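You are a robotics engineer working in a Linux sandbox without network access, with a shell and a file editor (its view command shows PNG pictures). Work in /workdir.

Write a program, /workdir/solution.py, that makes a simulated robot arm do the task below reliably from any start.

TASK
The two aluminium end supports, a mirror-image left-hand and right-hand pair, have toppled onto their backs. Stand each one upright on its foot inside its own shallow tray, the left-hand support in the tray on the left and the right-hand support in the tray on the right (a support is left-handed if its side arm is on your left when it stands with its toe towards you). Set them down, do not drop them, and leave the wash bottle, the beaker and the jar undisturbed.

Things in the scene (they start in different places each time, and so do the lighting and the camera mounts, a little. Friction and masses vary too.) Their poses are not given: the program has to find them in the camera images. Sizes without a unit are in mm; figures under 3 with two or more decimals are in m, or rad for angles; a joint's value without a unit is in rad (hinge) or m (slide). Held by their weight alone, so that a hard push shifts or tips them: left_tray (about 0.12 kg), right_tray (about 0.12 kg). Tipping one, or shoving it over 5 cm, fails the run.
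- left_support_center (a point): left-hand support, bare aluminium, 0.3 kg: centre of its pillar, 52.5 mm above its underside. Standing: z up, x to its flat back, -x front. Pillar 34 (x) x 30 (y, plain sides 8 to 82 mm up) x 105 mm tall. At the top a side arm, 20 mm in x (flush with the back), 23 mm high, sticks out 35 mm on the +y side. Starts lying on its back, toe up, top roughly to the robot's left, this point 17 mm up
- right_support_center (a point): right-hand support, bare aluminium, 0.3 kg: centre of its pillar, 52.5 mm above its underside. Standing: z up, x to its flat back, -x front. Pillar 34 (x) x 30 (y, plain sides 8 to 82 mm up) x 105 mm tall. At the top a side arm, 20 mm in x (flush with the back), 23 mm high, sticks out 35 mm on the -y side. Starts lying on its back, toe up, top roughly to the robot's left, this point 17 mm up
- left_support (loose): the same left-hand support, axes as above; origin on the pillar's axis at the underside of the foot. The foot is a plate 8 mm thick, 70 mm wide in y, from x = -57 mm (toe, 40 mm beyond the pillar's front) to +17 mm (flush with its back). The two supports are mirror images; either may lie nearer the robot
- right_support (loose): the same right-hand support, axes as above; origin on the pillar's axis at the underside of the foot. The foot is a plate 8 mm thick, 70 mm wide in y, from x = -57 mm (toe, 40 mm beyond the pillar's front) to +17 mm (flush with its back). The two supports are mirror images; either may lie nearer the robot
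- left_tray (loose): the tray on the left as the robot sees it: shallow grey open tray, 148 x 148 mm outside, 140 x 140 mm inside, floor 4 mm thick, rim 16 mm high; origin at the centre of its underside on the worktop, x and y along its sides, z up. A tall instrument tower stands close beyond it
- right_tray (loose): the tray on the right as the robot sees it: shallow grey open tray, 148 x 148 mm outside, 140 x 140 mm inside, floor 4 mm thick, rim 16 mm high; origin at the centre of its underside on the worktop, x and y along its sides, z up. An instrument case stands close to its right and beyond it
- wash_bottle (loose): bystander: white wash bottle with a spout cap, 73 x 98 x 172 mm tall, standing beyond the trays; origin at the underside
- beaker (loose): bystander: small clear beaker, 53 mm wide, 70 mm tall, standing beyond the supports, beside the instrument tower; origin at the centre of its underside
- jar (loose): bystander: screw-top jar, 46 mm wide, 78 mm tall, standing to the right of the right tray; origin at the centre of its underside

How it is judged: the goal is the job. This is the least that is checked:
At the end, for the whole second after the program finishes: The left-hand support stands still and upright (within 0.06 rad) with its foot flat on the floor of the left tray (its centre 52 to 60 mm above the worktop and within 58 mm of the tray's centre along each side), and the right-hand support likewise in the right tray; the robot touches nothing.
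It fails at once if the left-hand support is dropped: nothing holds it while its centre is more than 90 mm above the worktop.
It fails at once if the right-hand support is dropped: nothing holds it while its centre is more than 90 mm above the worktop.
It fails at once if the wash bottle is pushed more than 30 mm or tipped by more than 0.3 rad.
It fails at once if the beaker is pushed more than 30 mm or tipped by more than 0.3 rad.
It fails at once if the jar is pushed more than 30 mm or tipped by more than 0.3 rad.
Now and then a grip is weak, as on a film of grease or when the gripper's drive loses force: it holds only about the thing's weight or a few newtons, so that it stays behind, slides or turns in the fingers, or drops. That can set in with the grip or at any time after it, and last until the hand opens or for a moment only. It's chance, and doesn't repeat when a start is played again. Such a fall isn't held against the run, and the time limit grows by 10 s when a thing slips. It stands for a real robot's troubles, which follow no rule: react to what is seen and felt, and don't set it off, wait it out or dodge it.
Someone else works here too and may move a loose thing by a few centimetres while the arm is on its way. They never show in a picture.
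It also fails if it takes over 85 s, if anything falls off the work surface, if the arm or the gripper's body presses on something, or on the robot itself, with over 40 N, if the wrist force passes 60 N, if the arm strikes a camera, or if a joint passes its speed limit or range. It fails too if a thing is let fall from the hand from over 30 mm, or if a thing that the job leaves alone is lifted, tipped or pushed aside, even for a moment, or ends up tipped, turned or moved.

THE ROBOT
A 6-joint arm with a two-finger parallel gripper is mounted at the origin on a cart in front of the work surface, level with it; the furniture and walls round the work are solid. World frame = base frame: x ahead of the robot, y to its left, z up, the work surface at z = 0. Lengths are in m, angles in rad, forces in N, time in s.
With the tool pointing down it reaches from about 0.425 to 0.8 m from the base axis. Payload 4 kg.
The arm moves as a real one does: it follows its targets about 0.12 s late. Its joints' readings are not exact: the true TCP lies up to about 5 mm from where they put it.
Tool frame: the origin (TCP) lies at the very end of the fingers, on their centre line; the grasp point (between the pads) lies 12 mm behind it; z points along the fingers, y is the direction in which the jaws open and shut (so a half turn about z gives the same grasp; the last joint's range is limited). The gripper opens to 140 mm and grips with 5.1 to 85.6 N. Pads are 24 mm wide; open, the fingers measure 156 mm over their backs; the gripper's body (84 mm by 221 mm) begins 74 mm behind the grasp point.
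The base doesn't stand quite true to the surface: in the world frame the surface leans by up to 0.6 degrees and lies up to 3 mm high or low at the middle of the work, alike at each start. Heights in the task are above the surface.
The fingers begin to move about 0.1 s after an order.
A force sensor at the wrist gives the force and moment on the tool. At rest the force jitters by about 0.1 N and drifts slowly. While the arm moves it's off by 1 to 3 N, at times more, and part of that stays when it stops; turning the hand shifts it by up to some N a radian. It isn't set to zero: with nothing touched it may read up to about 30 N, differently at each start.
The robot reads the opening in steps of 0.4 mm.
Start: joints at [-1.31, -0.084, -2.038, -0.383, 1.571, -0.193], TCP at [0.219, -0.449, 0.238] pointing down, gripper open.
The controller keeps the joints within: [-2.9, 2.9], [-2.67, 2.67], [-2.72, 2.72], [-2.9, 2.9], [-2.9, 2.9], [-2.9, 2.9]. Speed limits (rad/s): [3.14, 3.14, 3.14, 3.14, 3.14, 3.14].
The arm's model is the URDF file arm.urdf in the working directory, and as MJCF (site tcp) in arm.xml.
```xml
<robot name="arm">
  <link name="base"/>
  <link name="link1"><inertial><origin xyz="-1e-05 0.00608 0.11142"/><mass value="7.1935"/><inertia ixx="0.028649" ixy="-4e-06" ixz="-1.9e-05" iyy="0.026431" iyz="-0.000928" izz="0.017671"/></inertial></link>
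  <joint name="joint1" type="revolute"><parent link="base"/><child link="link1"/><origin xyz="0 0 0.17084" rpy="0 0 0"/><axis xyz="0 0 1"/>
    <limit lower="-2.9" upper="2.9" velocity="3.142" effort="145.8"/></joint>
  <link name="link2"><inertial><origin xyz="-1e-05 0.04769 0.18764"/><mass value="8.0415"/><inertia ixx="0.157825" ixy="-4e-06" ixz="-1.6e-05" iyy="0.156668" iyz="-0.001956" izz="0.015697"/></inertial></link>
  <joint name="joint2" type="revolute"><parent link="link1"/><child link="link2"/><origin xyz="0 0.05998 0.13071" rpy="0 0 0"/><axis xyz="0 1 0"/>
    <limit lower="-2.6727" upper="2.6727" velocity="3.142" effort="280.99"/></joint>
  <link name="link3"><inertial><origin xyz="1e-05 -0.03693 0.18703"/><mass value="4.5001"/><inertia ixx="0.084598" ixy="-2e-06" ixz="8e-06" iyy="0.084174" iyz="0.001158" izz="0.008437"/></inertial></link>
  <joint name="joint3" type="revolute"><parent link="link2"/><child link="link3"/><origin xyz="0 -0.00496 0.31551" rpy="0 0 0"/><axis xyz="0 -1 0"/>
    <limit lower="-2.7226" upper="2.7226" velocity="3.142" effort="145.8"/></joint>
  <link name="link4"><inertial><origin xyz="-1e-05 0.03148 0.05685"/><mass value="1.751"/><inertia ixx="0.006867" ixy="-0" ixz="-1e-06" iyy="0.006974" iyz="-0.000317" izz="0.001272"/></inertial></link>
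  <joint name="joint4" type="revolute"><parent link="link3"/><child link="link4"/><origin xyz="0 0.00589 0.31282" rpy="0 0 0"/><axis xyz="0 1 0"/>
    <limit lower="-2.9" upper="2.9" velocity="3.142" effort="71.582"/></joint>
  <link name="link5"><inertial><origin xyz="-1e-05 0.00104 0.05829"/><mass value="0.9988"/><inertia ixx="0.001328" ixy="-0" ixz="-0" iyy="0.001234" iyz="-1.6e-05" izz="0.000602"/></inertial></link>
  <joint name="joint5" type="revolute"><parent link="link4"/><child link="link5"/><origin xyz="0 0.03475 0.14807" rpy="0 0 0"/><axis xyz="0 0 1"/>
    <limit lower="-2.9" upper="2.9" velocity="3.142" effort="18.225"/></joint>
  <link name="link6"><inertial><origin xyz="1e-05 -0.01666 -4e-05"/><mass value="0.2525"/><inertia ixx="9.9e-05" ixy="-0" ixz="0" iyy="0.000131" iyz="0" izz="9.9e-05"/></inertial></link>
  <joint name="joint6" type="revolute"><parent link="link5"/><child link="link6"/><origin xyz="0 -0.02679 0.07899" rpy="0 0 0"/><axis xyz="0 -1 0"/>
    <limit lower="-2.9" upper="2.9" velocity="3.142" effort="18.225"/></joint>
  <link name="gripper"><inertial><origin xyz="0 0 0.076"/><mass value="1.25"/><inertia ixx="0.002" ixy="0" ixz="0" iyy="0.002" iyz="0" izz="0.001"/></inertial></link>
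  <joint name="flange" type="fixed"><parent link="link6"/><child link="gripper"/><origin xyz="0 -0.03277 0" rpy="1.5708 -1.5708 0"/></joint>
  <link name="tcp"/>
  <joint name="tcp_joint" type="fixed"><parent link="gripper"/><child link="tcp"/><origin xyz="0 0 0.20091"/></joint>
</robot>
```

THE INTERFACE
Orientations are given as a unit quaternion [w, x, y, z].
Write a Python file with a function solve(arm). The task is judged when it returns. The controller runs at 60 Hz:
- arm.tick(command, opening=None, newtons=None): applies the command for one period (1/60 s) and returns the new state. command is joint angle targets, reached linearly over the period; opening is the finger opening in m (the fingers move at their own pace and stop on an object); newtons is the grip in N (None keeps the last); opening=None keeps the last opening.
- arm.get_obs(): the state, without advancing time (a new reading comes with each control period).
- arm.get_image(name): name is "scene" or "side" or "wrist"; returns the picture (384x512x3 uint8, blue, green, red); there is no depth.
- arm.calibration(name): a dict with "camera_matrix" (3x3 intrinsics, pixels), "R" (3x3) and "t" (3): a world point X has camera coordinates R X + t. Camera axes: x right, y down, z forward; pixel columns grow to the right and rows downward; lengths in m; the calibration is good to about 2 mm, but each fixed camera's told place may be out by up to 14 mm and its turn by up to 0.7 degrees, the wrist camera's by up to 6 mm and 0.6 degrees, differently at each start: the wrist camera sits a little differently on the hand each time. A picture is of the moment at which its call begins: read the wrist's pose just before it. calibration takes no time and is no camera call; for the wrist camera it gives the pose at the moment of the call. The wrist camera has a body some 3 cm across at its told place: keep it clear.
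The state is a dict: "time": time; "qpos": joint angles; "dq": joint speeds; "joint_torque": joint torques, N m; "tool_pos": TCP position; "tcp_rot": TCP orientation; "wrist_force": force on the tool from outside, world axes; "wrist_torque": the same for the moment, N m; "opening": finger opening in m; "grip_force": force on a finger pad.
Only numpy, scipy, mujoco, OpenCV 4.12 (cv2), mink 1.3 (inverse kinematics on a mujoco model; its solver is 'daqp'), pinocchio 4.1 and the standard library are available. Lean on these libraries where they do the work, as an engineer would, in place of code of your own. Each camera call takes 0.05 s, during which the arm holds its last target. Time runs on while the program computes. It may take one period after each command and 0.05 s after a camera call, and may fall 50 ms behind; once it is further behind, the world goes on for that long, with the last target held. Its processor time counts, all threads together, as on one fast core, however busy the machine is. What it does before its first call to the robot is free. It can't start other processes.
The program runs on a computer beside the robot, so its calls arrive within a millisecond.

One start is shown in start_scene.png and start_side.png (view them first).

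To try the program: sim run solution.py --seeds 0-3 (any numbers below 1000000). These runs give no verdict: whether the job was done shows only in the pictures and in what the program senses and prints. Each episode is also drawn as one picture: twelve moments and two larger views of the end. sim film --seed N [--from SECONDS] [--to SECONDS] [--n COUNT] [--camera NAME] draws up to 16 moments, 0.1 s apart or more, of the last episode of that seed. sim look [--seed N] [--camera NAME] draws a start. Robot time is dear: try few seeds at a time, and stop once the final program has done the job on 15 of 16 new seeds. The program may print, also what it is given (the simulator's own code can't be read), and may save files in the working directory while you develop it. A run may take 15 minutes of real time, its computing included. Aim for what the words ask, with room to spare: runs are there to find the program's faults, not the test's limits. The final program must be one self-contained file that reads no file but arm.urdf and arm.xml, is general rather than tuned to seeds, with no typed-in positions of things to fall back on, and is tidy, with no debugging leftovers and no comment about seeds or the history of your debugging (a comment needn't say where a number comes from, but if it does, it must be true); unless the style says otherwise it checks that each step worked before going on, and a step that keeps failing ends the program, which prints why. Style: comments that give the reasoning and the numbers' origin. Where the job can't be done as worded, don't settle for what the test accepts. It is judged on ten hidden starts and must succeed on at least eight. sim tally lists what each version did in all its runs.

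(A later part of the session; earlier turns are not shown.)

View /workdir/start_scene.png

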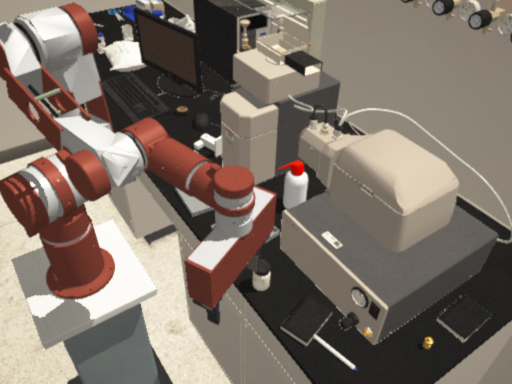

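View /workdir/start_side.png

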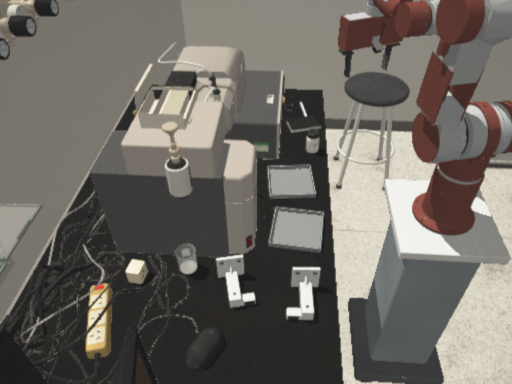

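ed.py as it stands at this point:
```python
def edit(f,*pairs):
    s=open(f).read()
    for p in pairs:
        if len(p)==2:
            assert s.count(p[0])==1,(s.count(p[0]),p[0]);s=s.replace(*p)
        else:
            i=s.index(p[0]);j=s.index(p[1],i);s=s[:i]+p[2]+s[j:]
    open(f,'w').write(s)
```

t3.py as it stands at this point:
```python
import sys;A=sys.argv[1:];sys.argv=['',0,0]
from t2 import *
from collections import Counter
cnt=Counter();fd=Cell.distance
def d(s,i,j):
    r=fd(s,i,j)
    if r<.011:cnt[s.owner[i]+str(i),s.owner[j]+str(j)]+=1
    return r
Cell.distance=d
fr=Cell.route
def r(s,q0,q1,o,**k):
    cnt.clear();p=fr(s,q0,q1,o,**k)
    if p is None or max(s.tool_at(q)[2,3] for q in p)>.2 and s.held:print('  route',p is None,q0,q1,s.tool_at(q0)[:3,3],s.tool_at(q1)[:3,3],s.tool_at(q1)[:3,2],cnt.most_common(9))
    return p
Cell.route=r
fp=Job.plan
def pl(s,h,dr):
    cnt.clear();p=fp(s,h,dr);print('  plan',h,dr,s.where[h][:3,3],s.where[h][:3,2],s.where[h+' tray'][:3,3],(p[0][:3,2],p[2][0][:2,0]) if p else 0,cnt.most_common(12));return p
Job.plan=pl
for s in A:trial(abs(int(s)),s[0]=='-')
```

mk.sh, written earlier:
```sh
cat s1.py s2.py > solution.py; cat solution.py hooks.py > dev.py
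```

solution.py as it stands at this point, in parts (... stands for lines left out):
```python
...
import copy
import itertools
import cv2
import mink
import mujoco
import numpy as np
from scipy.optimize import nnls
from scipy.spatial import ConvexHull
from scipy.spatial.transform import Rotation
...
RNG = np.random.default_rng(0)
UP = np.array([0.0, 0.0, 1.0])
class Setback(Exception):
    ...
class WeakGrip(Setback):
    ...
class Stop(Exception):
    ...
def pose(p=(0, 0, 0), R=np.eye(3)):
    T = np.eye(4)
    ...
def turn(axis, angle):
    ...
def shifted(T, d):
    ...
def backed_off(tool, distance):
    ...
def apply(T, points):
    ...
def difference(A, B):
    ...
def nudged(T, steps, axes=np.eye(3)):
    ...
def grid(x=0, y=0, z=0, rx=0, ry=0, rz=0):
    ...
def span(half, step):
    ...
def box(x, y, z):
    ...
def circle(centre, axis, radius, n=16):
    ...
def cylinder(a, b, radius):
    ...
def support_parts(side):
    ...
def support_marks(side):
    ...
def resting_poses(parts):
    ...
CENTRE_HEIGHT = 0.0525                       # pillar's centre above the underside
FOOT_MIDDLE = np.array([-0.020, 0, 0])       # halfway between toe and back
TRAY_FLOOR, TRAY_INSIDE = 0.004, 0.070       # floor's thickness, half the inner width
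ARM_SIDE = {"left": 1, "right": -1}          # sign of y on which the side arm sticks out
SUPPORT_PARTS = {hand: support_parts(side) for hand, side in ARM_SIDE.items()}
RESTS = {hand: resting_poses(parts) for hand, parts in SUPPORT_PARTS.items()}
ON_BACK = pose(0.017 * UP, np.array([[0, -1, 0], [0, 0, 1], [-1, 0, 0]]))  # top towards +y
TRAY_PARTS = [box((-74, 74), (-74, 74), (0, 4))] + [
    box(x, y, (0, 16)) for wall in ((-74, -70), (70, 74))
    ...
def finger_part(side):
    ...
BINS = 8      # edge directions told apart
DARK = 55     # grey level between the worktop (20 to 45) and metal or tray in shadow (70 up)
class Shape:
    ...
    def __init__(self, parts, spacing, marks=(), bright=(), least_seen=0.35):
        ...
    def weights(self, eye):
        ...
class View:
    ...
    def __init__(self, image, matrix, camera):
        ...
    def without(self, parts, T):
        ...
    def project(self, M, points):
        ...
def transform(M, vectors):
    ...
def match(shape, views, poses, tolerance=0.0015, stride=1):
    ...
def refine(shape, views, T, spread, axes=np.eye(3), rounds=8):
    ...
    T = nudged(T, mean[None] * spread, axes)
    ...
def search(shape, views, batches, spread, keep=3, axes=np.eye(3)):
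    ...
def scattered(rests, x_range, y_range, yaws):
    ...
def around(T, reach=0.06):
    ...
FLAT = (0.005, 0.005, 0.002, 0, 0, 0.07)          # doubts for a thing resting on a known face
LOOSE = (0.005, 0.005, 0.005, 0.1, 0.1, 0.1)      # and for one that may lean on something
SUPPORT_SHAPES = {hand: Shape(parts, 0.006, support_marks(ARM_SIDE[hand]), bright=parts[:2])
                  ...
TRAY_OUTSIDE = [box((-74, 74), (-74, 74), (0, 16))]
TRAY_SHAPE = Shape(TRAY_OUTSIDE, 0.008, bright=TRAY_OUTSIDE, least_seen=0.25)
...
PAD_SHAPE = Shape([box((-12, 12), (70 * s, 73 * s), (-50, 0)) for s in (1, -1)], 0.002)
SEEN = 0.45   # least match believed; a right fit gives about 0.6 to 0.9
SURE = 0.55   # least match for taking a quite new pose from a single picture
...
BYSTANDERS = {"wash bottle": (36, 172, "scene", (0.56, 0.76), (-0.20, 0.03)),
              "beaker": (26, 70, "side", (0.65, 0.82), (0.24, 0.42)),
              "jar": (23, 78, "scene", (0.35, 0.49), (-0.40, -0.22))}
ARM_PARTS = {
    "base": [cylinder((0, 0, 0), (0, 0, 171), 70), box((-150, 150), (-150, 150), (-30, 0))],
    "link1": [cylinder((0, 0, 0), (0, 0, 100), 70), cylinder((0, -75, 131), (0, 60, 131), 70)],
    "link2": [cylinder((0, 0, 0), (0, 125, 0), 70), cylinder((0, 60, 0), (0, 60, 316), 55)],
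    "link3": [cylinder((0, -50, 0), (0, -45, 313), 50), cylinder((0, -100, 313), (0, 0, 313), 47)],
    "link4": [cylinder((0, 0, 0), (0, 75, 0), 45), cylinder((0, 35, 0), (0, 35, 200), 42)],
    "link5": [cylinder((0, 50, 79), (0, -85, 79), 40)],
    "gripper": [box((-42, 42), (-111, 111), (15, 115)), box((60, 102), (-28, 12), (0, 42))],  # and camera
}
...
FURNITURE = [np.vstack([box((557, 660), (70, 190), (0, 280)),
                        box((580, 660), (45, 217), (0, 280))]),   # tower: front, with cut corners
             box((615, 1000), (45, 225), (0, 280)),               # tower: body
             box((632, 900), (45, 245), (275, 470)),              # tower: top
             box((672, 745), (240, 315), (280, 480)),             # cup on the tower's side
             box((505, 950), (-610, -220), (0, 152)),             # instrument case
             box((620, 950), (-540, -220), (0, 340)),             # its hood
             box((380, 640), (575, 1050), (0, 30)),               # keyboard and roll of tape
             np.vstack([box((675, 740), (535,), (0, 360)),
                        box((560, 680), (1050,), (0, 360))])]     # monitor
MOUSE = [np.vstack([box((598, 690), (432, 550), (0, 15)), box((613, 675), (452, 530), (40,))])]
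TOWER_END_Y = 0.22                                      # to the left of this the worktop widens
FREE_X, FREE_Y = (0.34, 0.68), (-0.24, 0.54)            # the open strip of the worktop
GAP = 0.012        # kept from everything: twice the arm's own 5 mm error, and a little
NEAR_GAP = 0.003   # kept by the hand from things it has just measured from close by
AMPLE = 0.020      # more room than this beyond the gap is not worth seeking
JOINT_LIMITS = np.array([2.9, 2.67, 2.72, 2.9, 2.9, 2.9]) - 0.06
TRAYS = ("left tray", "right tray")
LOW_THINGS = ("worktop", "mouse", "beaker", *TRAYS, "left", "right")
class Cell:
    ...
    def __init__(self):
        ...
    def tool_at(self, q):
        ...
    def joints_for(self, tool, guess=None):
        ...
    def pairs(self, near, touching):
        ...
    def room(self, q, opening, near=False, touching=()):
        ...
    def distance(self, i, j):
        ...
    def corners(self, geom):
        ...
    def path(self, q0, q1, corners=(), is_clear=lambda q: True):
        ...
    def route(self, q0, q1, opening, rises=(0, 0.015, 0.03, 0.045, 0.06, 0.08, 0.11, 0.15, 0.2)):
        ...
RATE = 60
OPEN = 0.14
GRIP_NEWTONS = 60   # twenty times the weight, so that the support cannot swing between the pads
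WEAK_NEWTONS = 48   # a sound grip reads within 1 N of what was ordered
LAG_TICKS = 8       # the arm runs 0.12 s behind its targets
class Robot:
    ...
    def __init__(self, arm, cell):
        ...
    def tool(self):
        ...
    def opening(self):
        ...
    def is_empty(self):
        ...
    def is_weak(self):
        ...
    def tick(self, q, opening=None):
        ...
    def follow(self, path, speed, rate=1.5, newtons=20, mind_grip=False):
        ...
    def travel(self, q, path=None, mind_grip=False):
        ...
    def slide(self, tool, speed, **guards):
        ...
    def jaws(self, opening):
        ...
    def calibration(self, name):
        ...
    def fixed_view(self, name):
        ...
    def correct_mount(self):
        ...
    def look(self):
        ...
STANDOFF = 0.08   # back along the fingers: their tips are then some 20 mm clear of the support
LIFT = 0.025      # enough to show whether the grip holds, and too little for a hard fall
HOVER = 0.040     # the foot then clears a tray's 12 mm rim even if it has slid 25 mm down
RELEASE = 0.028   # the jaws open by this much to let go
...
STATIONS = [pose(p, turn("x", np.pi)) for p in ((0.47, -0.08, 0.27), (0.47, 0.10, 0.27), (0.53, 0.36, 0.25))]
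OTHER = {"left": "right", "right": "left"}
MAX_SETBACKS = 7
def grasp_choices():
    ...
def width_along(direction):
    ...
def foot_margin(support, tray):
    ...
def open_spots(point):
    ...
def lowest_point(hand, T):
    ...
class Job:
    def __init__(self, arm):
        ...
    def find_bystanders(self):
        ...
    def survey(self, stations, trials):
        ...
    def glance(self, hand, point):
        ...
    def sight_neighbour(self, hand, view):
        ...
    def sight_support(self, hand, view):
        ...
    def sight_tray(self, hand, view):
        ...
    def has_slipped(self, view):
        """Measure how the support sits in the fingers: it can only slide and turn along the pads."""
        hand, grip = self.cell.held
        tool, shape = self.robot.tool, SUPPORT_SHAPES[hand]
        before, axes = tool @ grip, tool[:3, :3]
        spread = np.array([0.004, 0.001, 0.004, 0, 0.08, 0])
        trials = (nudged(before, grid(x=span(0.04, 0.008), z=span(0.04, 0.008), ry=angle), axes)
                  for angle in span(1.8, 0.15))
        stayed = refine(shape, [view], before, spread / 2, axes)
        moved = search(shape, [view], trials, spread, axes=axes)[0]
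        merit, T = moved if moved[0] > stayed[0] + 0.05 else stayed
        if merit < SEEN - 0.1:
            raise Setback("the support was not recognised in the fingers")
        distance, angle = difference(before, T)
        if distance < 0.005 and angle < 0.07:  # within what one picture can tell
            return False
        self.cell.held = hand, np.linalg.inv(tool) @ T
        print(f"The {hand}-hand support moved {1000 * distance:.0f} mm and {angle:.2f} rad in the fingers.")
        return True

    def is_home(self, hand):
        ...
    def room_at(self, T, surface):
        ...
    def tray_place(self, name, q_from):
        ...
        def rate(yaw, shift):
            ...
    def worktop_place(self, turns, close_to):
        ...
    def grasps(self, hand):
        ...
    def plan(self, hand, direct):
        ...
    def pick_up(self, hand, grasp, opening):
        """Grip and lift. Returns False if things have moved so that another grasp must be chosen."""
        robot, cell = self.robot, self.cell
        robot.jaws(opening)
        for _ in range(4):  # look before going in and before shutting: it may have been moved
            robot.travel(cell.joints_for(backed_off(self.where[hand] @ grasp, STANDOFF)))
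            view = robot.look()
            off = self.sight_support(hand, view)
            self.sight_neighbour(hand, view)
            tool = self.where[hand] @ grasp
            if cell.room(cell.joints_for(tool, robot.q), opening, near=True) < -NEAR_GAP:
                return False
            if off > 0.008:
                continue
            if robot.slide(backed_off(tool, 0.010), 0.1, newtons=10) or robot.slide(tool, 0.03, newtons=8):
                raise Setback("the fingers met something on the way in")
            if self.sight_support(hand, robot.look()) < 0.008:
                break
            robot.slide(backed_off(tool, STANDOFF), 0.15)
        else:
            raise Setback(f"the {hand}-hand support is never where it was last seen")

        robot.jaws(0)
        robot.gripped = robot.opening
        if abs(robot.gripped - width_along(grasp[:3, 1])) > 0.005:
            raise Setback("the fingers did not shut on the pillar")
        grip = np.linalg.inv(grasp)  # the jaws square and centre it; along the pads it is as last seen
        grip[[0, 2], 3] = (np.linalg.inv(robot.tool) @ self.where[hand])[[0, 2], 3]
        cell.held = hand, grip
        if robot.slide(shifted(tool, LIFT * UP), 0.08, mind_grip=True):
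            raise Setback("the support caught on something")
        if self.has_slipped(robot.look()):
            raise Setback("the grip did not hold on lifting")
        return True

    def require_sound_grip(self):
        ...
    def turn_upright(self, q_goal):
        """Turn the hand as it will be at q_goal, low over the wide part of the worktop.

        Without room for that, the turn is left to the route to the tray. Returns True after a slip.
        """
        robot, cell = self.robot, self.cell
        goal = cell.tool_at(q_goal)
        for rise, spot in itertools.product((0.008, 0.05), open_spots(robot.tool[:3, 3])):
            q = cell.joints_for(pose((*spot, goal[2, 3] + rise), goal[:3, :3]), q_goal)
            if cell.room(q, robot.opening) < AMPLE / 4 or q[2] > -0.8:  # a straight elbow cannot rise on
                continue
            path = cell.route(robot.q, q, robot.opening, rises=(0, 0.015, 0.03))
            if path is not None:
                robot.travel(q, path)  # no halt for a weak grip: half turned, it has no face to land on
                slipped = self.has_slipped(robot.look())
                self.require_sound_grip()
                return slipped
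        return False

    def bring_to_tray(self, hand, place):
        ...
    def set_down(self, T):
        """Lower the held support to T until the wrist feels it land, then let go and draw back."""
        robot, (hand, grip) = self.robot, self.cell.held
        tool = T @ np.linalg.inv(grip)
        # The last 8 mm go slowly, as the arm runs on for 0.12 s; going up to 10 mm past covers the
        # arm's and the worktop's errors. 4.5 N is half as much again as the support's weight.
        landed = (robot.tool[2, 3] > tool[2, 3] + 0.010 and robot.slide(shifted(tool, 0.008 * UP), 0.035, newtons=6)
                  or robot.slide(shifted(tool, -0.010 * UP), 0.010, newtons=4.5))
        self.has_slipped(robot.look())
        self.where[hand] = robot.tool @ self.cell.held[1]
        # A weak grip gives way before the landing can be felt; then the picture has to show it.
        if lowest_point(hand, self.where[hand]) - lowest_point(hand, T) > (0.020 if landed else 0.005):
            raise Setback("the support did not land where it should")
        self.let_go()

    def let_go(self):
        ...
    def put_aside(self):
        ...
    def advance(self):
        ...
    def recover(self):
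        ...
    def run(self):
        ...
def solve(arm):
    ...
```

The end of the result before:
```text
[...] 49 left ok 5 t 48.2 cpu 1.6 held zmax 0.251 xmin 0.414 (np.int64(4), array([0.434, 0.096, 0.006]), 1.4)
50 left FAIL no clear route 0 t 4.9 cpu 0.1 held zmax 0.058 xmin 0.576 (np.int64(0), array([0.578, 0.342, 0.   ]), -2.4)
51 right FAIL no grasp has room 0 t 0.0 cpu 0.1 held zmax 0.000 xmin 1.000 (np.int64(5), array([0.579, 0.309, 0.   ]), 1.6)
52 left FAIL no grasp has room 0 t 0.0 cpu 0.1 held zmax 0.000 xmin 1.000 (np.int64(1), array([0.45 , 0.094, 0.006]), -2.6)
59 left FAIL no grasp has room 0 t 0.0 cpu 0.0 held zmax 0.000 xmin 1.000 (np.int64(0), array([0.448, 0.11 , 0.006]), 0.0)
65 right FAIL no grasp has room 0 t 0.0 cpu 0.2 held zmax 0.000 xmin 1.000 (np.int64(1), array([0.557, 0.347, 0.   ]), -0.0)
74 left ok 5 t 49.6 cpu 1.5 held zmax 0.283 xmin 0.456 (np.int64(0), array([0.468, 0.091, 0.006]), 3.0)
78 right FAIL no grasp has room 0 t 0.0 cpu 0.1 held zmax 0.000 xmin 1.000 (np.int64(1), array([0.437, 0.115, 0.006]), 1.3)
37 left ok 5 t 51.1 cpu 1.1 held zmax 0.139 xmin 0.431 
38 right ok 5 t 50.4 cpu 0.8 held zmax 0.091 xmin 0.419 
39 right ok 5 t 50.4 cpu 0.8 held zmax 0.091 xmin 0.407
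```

```bash
cd /workdir; python3 - <<'E'
from ed import edit
edit('s2.py',
('        landed = (robot.tool','        self.has_slipped(robot.look())\n        self.where','''        if robot.tool[2, 3] > tool[2, 3] + 0.010:
            robot.slide(shifted(tool, 0.008 * UP), 0.035, newtons=6)
        landed = robot.slide(shifted(tool, -0.010 * UP), 0.010, newtons=4.5)
'''),
('''            raise Setback("the support was not recognised in the fingers")
''','''            print("The support was not recognised in the fingers; going by the last sighting and by touch.")
            return False
'''))
edit('t2.py',("def trial","""_s=Job.set_down
def _ss(s,T):h=s.cell.held[0];_s(s,shifted(T,.01*UP));s.where[h]=T
Job.set_down=_ss
def trial"""))
E
sh mk.sh; export OPENBLAS_NUM_THREADS=1; python3 t2.py 0 40 > o1 & python3 t2.py 40 80 > o2 &  python3 t2.py 0 80 w >o3; wait; cat o1 o2 o3| awk '/route/ || $11>0.16 || $8>1.5 || $4==5'; grep -c FAIL o3; tail -3 o1; python3 t3.py -37 -51 -65 -45 | grep -v 'left True'; unset OPENBLAS_NUM_THREADS;  sim run dev.py --seeds 16-21 > o4; grep -vE 'sight_s|correct_m|find_by|tray \[|has_slipped.*False, 60|touch' o4
```

```text
0 left FAIL no grasp has room 0 t 0.0 cpu 0.1 held zmax 0.000 xmin 1.000 (np.int64(4), array([0.451, 0.076, 0.006]), -2.9)
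4 left FAIL no grasp has room 0 t 0.0 cpu 0.2 held zmax 0.000 xmin 1.000 (np.int64(5), array([0.471, 0.091, 0.006]), 1.8)
9 right ok 2 t 27.4 cpu 1.5 held zmax 0.203 xmin 0.410 (np.int64(5), array([0.467, 0.077, 0.006]), 2.1)
13 right FAIL no grasp has room 0 t 0.0 cpu 0.1 held zmax 0.000 xmin 1.000 (np.int64(4), array([0.466, 0.111, 0.006]), -0.4)
18 left ok 1 t 12.0 cpu 0.9 held zmax 0.301 xmin 0.416 (np.int64(4), array([0.436, 0.103, 0.006]), 2.4)
30 left FAIL no grasp has room 0 t 0.0 cpu 0.2 held zmax 0.000 xmin 1.000 (np.int64(1), array([0.543, 0.345, 0.   ]), -0.7)
37 left FAIL no grasp has room 0 t 0.0 cpu 0.2 held zmax 0.000 xmin 1.000 (np.int64(5), array([0.456, 0.1  , 0.006]), -2.3)
40 right ok 1 t 11.9 cpu 0.7 held zmax 0.194 xmin 0.430 (np.int64(2), array([0.471, 0.309, 0.   ]), -2.9)
42 left ok 1 t 14.1 cpu 1.0 held zmax 0.256 xmin 0.454 (np.int64(4), array([0.456, 0.34 , 0.   ]), 2.0)
43 left ok 1 t 13.6 cpu 0.9 held zmax 0.216 xmin 0.423 (np.int64(4), array([0.421, 0.318, 0.   ]), -1.4)
45 right FAIL no grasp has room 0 t 0.0 cpu 0.1 held zmax 0.000 xmin 1.000 (np.int64(4), array([0.447, 0.092, 0.006]), 0.2)
46 right FAIL no grasp has room 0 t 0.0 cpu 0.1 held zmax 0.000 xmin 1.000 (np.int64(4), array([0.469, 0.065, 0.006]), -2.8)
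47 left FAIL no grasp has room 0 t 0.0 cpu 0.1 held zmax 0.000 xmin 1.000 (np.int64(1), array([0.458, 0.105, 0.006]), 2.0)
49 left ok 1 t 11.3 cpu 0.9 held zmax 0.251 xmin 0.414 (np.int64(4), array([0.434, 0.096, 0.006]), 1.4)
50 left FAIL no clear route 0 t 4.9 cpu 0.1 held zmax 0.058 xmin 0.576 (np.int64(0), array([0.578, 0.342, 0.   ]), -2.4)
51 right FAIL no grasp has room 0 t 0.0 cpu 0.1 held zmax 0.000 xmin 1.000 (np.int64(5), array([0.579, 0.309, 0.   ]), 1.6)
52 left FAIL no grasp has room 0 t 0.0 cpu 0.1 held zmax 0.000 xmin 1.000 (np.int64(1), array([0.45 , 0.094, 0.006]), -2.6)
59 left FAIL no grasp has room 0 t 0.0 cpu 0.0 held zmax 0.000 xmin 1.000 (np.int64(0), array([0.448, 0.11 , 0.006]), 0.0)
65 right FAIL no grasp has room 0 t 0.0 cpu 0.2 held zmax 0.000 xmin 1.000 (np.int64(1), array([0.557, 0.347, 0.   ]), -0.0)
74 left ok 1 t 13.1 cpu 1.0 held zmax 0.283 xmin 0.456 (np.int64(0), array([0.468, 0.091, 0.006]), 3.0)
78 right FAIL no grasp has room 0 t 0.0 cpu 0.1 held zmax 0.000 xmin 1.000 (np.int64(1), array([0.437, 0.115, 0.006]), 1.3)
14
37 left ok 2 t 29.4 cpu 1.1 held zmax 0.139 xmin 0.393 
38 right ok 2 t 28.3 cpu 0.5 held zmax 0.091 xmin 0.419 
39 right ok 2 t 28.6 cpu 0.4 held zmax 0.094 xmin 0.407 
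  plan left False [0.456 0.1   0.023] [ 0.727 -0.687  0.   ] [0.456 0.1   0.   ] 0 [(('finger a11', 'worktop23'), 90), (('finger b12', 'worktop23'), 90), (('gripper9', 'furniture15'), 72), (('link58', 'furniture15'), 49), (('gripper9', 'furniture16'), 43), (('finger a11', 'left tray31'), 31), (('finger b12', 'left tray31'), 31), (('gripper10', 'furniture15'), 18), (('link58', 'furniture16'), 16), (('link47', 'furniture15'), 14), (('gripper10', 'furniture16'), 10), (('left25', 'left tray31'), 9)]
37 left FAIL no grasp has room 0 t 0.0 cpu 0.1 held zmax 0.000 xmin 1.000 (np.int64(5), array([0.456, 0.1  , 0.006]), -2.3)
  plan left False [0.579 0.309 0.017] [-1.     0.007  0.   ] [0.471 0.078 0.   ] 0 [(('finger a11', 'worktop23'), 112), (('finger b12', 'worktop23'), 112), (('gripper9', 'furniture15'), 61), (('gripper9', 'furniture16'), 38), (('link58', 'furniture16'), 28), (('link58', 'furniture15'), 28), (('link47', 'furniture15'), 24), (('link58', 'furniture18'), 20), (('link58', 'furniture17'), 20), (('gripper10', 'furniture15'), 17), (('gripper10', 'furniture16'), 15), (('link47', 'furniture18'), 14)]
51 right FAIL no grasp has room 0 t 0.0 cpu 0.1 held zmax 0.000 xmin 1.000 (np.int64(5), array([0.579, 0.309, 0.   ]), 1.6)
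  plan left False [0.557 0.347 0.025] [ 0.024  0.979 -0.202] [0.413 0.091 0.   ] 0 [(('finger b12', 'worktop23'), 116), (('finger a11', 'worktop23'), 86), (('gripper9', 'furniture15'), 26), (('gripper9', 'furniture16'), 18), (('left26', 'furniture15'), 15), (('left25', 'mouse24'), 11), (('gripper9', 'furniture22'), 8), (('finger b12', 'mouse24'), 6), (('left26', 'mouse24'), 6), (('finger a11', 'mouse24'), 6), (('finger a11', 'furniture15'), 6), (('gripper10', 'furniture15'), 5)]
65 right FAIL no grasp has room 0 t 0.0 cpu 0.2 held zmax 0.000 xmin 1.000 (np.int64(1), array([0.557, 0.347, 0.   ]), -0.0)
  plan left False [0.447 0.092 0.05 ] [-0.178  0.967  0.18 ] [0.447 0.092 0.   ] 0 [(('gripper9', 'furniture15'), 34), (('gripper10', 'furniture15'), 4), (('link34', 'link10'), 2), (('link35', 'link10'), 2), (('link35', 'base13'), 2), (('link47', 'furniture15'), 2), (('link58', 'furniture15'), 2), (('link58', 'furniture16'), 2), (('link58', 'furniture17'), 2), (('gripper10', 'furniture16'), 2)]
45 right FAIL no grasp has room 0 t 0.0 cpu 0.1 held zmax 0.000 xmin 1.000 (np.int64(4), array([0.447, 0.092, 0.006]), 0.2)
seed 16: ran (40.29 s, 1.56 s of it while the program computed)
  peaks (forces smoothed over 0.04 s; joint_speed as a share of its limit): {'wrist_N': 6.47, 'joint_speed': 0.76}; upsets: ['left_support was moved 20 mm at 3.6 s']
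  printed:
    4.2 survey [0.48, 0.77, 0.83, 0.74, 0.73, 0.74, 0.52, 0.51]0.83
          left [615. 269.  15.] up[-1.   -0.   -0.07] yaw-255
          right [402. 296.  11.] up[-1.    0.   -0.01] yaw-238
    4.2 plan (('right', True), (array([ 0.7071,  0.    , -0.7071]), np.float64(0.09), '[ 447. -132.   55.] up[0. 0. 1.] yaw-80', array([-0.1126,  0.833 , -2.4532, -1.9913,  0.8255, -1.9664])))
    15.3 sight_tray (0.8, 4)
    19.6 plan (('left', True), (array([ 0.7071,  0.    , -0.7071]), np.float64(0.09), '[461.  47.  54.] up[0. 0. 1.] yaw-50', array([ 0.2536,  0.9945, -2.451 , -2.2809,  0.8784, -2.1636])))
    30.8 sight_tray (0.86, 3)
    38.5 survey [0.7, 0.65, 0.83, 0.74, 0.5, 0.76, 0.54, 0.56]0.83
          left [457.  47.  50.] up[ 0.02 -0.01  1.  ] yaw-50
          right [ 446. -128.   56.] up[ 0.02 -0.01  1.  ] yaw-80
    Both supports were seen standing in their trays.
    d/r_49019.pkl
seed 17: ran (40.87 s, 1.72 s of it while the program computed)
  peaks (forces smoothed over 0.04 s; joint_speed as a share of its limit): {'wrist_N': 6.17, 'joint_speed': 0.76}
  printed:
    4.3 survey [0.8, 0.67, 0.86, 0.79, 0.78, 0.79, 0.78, 0.01]0.86
          left [427. 283.  11.] up[-1.   -0.   -0.01] yaw-254
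          right [574. 297.  12.] up[-1.   -0.02 -0.01] yaw-246
    4.3 plan (('right', True), (array([ 0.7071,  0.    , -0.7071]), np.float64(0.09), '[ 472. -136.   56.] up[0. 0. 1.] yaw-70', array([-0.1455,  0.9929, -2.3733, -2.2385,  0.899 , -2.2223])))
    16.2 sight_tray (0.91, 1)
    20.5 plan (('left', True), (array([ 0.7071,  0.    , -0.7071]), np.float64(0.09), '[433.  45.  52.] up[0. 0. 1.] yaw-70', array([ 0.3078,  0.5783, -2.5003, -1.549 ,  0.7863, -1.6292])))
    23.9 sight_neighbour 0
    31.7 sight_tray (0.86, 2)
    39.1 survey [0.66, 0.7, 0.86, 0.82, 0.86, 0.79, 0.79, 0.02]0.86
          left [431.  46.  50.] up[0.02 0.   1.  ] yaw-71
          right [ 471. -135.   54.] up[0.01 0.   1.  ] yaw-71
    Both supports were seen standing in their trays.
    d/r_110094.pkl
seed 18: ran (41.33 s, 1.68 s of it while the program computed)
  peaks (forces smoothed over 0.04 s; joint_speed as a share of its limit): {'wrist_N': 5.87, 'joint_speed': 0.76}; upsets: ['left_support was moved 35 mm at 13.7 s']
  printed:
    4.2 survey [0.61, 0.84, 0.77, 0.9, 0.42, 0.76, 0.67, 0.76]0.9
          left [596. 278.  14.] up[-1.   -0.02 -0.02] yaw-245
          right [401. 333.  11.] up[-1.    0.   -0.01] yaw-242
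    4.2 plan (('right', True), (array([ 0.7071,  0.    , -0.7071]), np.float64(0.09), '[ 449. -141.   56.] up[0. 0. 1.] yaw-80', array([-0.1344,  0.8494, -2.4407, -2.0144,  0.8317, -1.9948])))
    15.7 sight_tray (0.9, 0)
    20.0 plan (('left', True), (array([ 0.7071,  0.    , -0.7071]), np.float64(0.09), '[441.  39.  53.] up[0. 0. 1.] yaw-60', array([ 0.2764,  0.8224, -2.5185, -2.0102,  0.8154, -1.9136])))
    23.6 sight_neighbour 0
    31.9 sight_tray (0.78, 2)
    39.5 survey [0.62, 0.65, 0.78, 0.9, 0.41, 0.78, 0.66, 0.55]0.9
          left [437.  41.  51.] up[0.01 0.01 1.  ] yaw-61
          right [ 448. -139.   54.] up[0.01 0.01 1.  ] yaw-81
    Both supports were seen standing in their trays.
    d/r_47100.pkl
seed 19: ran (48.27 s, 1.68 s of it while the program computed)
  peaks (forces smoothed over 0.04 s; joint_speed as a share of its limit): {'wrist_N': 17.5, 'joint_speed': 0.76}
  printed:
    4.2 survey [0.69, 0.78, 0.87, 0.82, 0.56, 0.82, 0.75, 0.81]0.87
          left [596. 328.  15.] up[-1.   -0.01 -0.  ] yaw-265
          right [410. 340.  11.] up[-1.   -0.02 -0.  ] yaw-249
    4.2 plan (('right', True), (array([ 0.7071,  0.    , -0.7071]), np.float64(0.09), '[ 451. -140.   54.] up[0. 0. 1.] yaw-70', array([-0.1634,  1.037 , -2.4229, -2.3449,  0.9068, -2.2429])))
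    15.8 sight_tray (0.87, 3)
    20.0 plan (('left', True), (array([ 0.7986,  0.    , -0.6018]), np.float64(0.09), '[469.  77.  53.] up[0. 0. 1.] yaw-50', array([ 0.3756,  1.084 , -2.3451, -2.2565,  0.7114, -2.0777])))
    23.0 sight_neighbour 0
    Setback at 25.9 s: the grip went weak.
    25.9 has_slipped (0.84, False, 19, 0.030005)
    The left-hand support moved 6 mm and 0.02 rad in the fingers.
    27.5 has_slipped (0.83, True, 19, 0.030005)
    28.9 glance (0.76, True, '[595. 327.  16.] up[-1.   -0.01 -0.03] yaw-265')
    28.9 plan (('left', True), (array([ 0.7986,  0.    , -0.6018]), np.float64(0.09), '[469.  77.  53.] up[0. 0. 1.] yaw-50', array([ 0.3756,  1.084 , -2.3451, -2.2565,  0.7114, -2.0777])))
    30.2 sight_neighbour 0
    38.8 sight_tray (0.85, 0)
    46.5 survey [0.66, 0.71, 0.86, 0.8, 0.8, 0.8, 0.78, 0.66]0.86
          left [467.  79.  50.] up[0.02 0.01 1.  ] yaw-51
          right [ 452. -137.   55.] up[0.02 0.01 1.  ] yaw-70
    Both supports were seen standing in their trays.
    d/r_36429.pkl
seed 20: ran (39.35 s, 1.7 s of it while the program computed)
  peaks (forces smoothed over 0.04 s; joint_speed as a share of its limit): {'wrist_N': 13.28, 'joint_speed': 0.76}; upsets: ['left_support was moved 26 mm at 3.6 s']
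  printed:
    4.2 survey [0.42, 0.72, 0.82, 0.77, 0.79, 0.78, 0.59, 0.61]0.82
          left [562. 293.  14.] up[-1.   -0.02  0.  ] yaw-249
          right [389. 298.  11.] up[-1.   -0.01  0.  ] yaw-233
    4.2 plan (('right', True), (array([ 0.7071,  0.    , -0.7071]), np.float64(0.09), '[ 430. -166.   55.] up[0. 0. 1.] yaw-80', array([-0.2058,  0.9354, -2.4656, -2.1856,  0.8545, -2.0853])))
    The right-hand support moved 8 mm and 1.51 rad in the fingers.
    15.3 has_slipped (0.56, True, 60, 0.029652)
    15.3 sight_tray (0.71, 1)
    Setback at 15.3 s: the support cannot be stood in the right tray with this grip.
    The right-hand support moved 8 mm and 1.50 rad in the fingers.
    17.8 has_slipped (0.71, True, 60, 0.029652)
    19.2 glance (0.66, True, '[ 431. -167.   55.] up[-0.  0.  1.] yaw-80')
    19.2 plan (('left', True), (array([ 0.7071,  0.    , -0.7071]), np.float64(0.09), '[444.  65.  53.] up[0. 0. 1.] yaw-60', array([ 0.3343,  0.7475, -2.4939, -1.8566,  0.8031, -1.8355])))
    22.1 sight_neighbour 0
    30.0 sight_tray (0.82, 3)
    37.6 survey [0.64, 0.54, 0.76, 0.81, 0.76, 0.76, 0.54, 0.75]0.81
          left [441.  67.  53.] up[0.   0.01 1.  ] yaw-60
          right [ 432. -165.   56.] up[0.01 0.02 1.  ] yaw-79
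    Both supports were seen standing in their trays.
    d/r_94139.pkl
seed 21: ran (41.63 s, 1.68 s of it while the program computed)
  peaks (forces smoothed over 0.04 s; joint_speed as a share of its limit): {'wrist_N': 6.64, 'joint_speed': 0.76}
  printed:
    4.2 survey [0.68, 0.65, 0.77, 0.78, 0.78, 0.77, 0.43, 0.77]0.78
          left [434. 317.  11.] up[-1.   -0.01 -0.  ] yaw-263
          right [605. 346.  16.] up[-1.   -0.02 -0.01] yaw-263
    4.2 plan (('right', True), (array([ 0.8746,  0.    , -0.4848]), np.float64(0.09), '[ 427. -137.   55.] up[0. 0. 1.] yaw-90', array([-0.0162,  0.8284, -2.4231, -1.7098,  0.5064, -1.6041])))
    15.8 sight_tray (0.95, 1)
    20.1 plan (('left', True), (array([ 0.7071,  0.    , -0.7071]), np.float64(0.09), '[459.  46.  54.] up[0. 0. 1.] yaw-50', array([ 0.2535,  0.9976, -2.4597, -2.2927,  0.8784, -2.1637])))
    23.5 sight_neighbour 0
    31.8 sight_tray (0.95, 3)
    39.9 survey [0.69, 0.59, 0.76, 0.78, 0.78, 0.75, 0.49, 0.42]0.78
          left [456.  46.  51.] up[ 0.02 -0.01  1.  ] yaw-52
          right [ 429. -136.   55.] up[0.01 0.01 1.  ] yaw-91
    Both supports were seen standing in their trays.
    d/r_55495.pkl
seed 16 drawn, picture: /workdir/pics/film_19_16.png
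seed 17 drawn, picture: /workdir/pics/film_19_17.png
seed 18 drawn, picture: /workdir/pics/film_19_18.png
seed 19 drawn, picture: /workdir/pics/film_19_19.png
seed 20 drawn, picture: /workdir/pics/film_19_20.png
seed 21 drawn, picture: /workdir/pics/film_19_21.png
6 run
```

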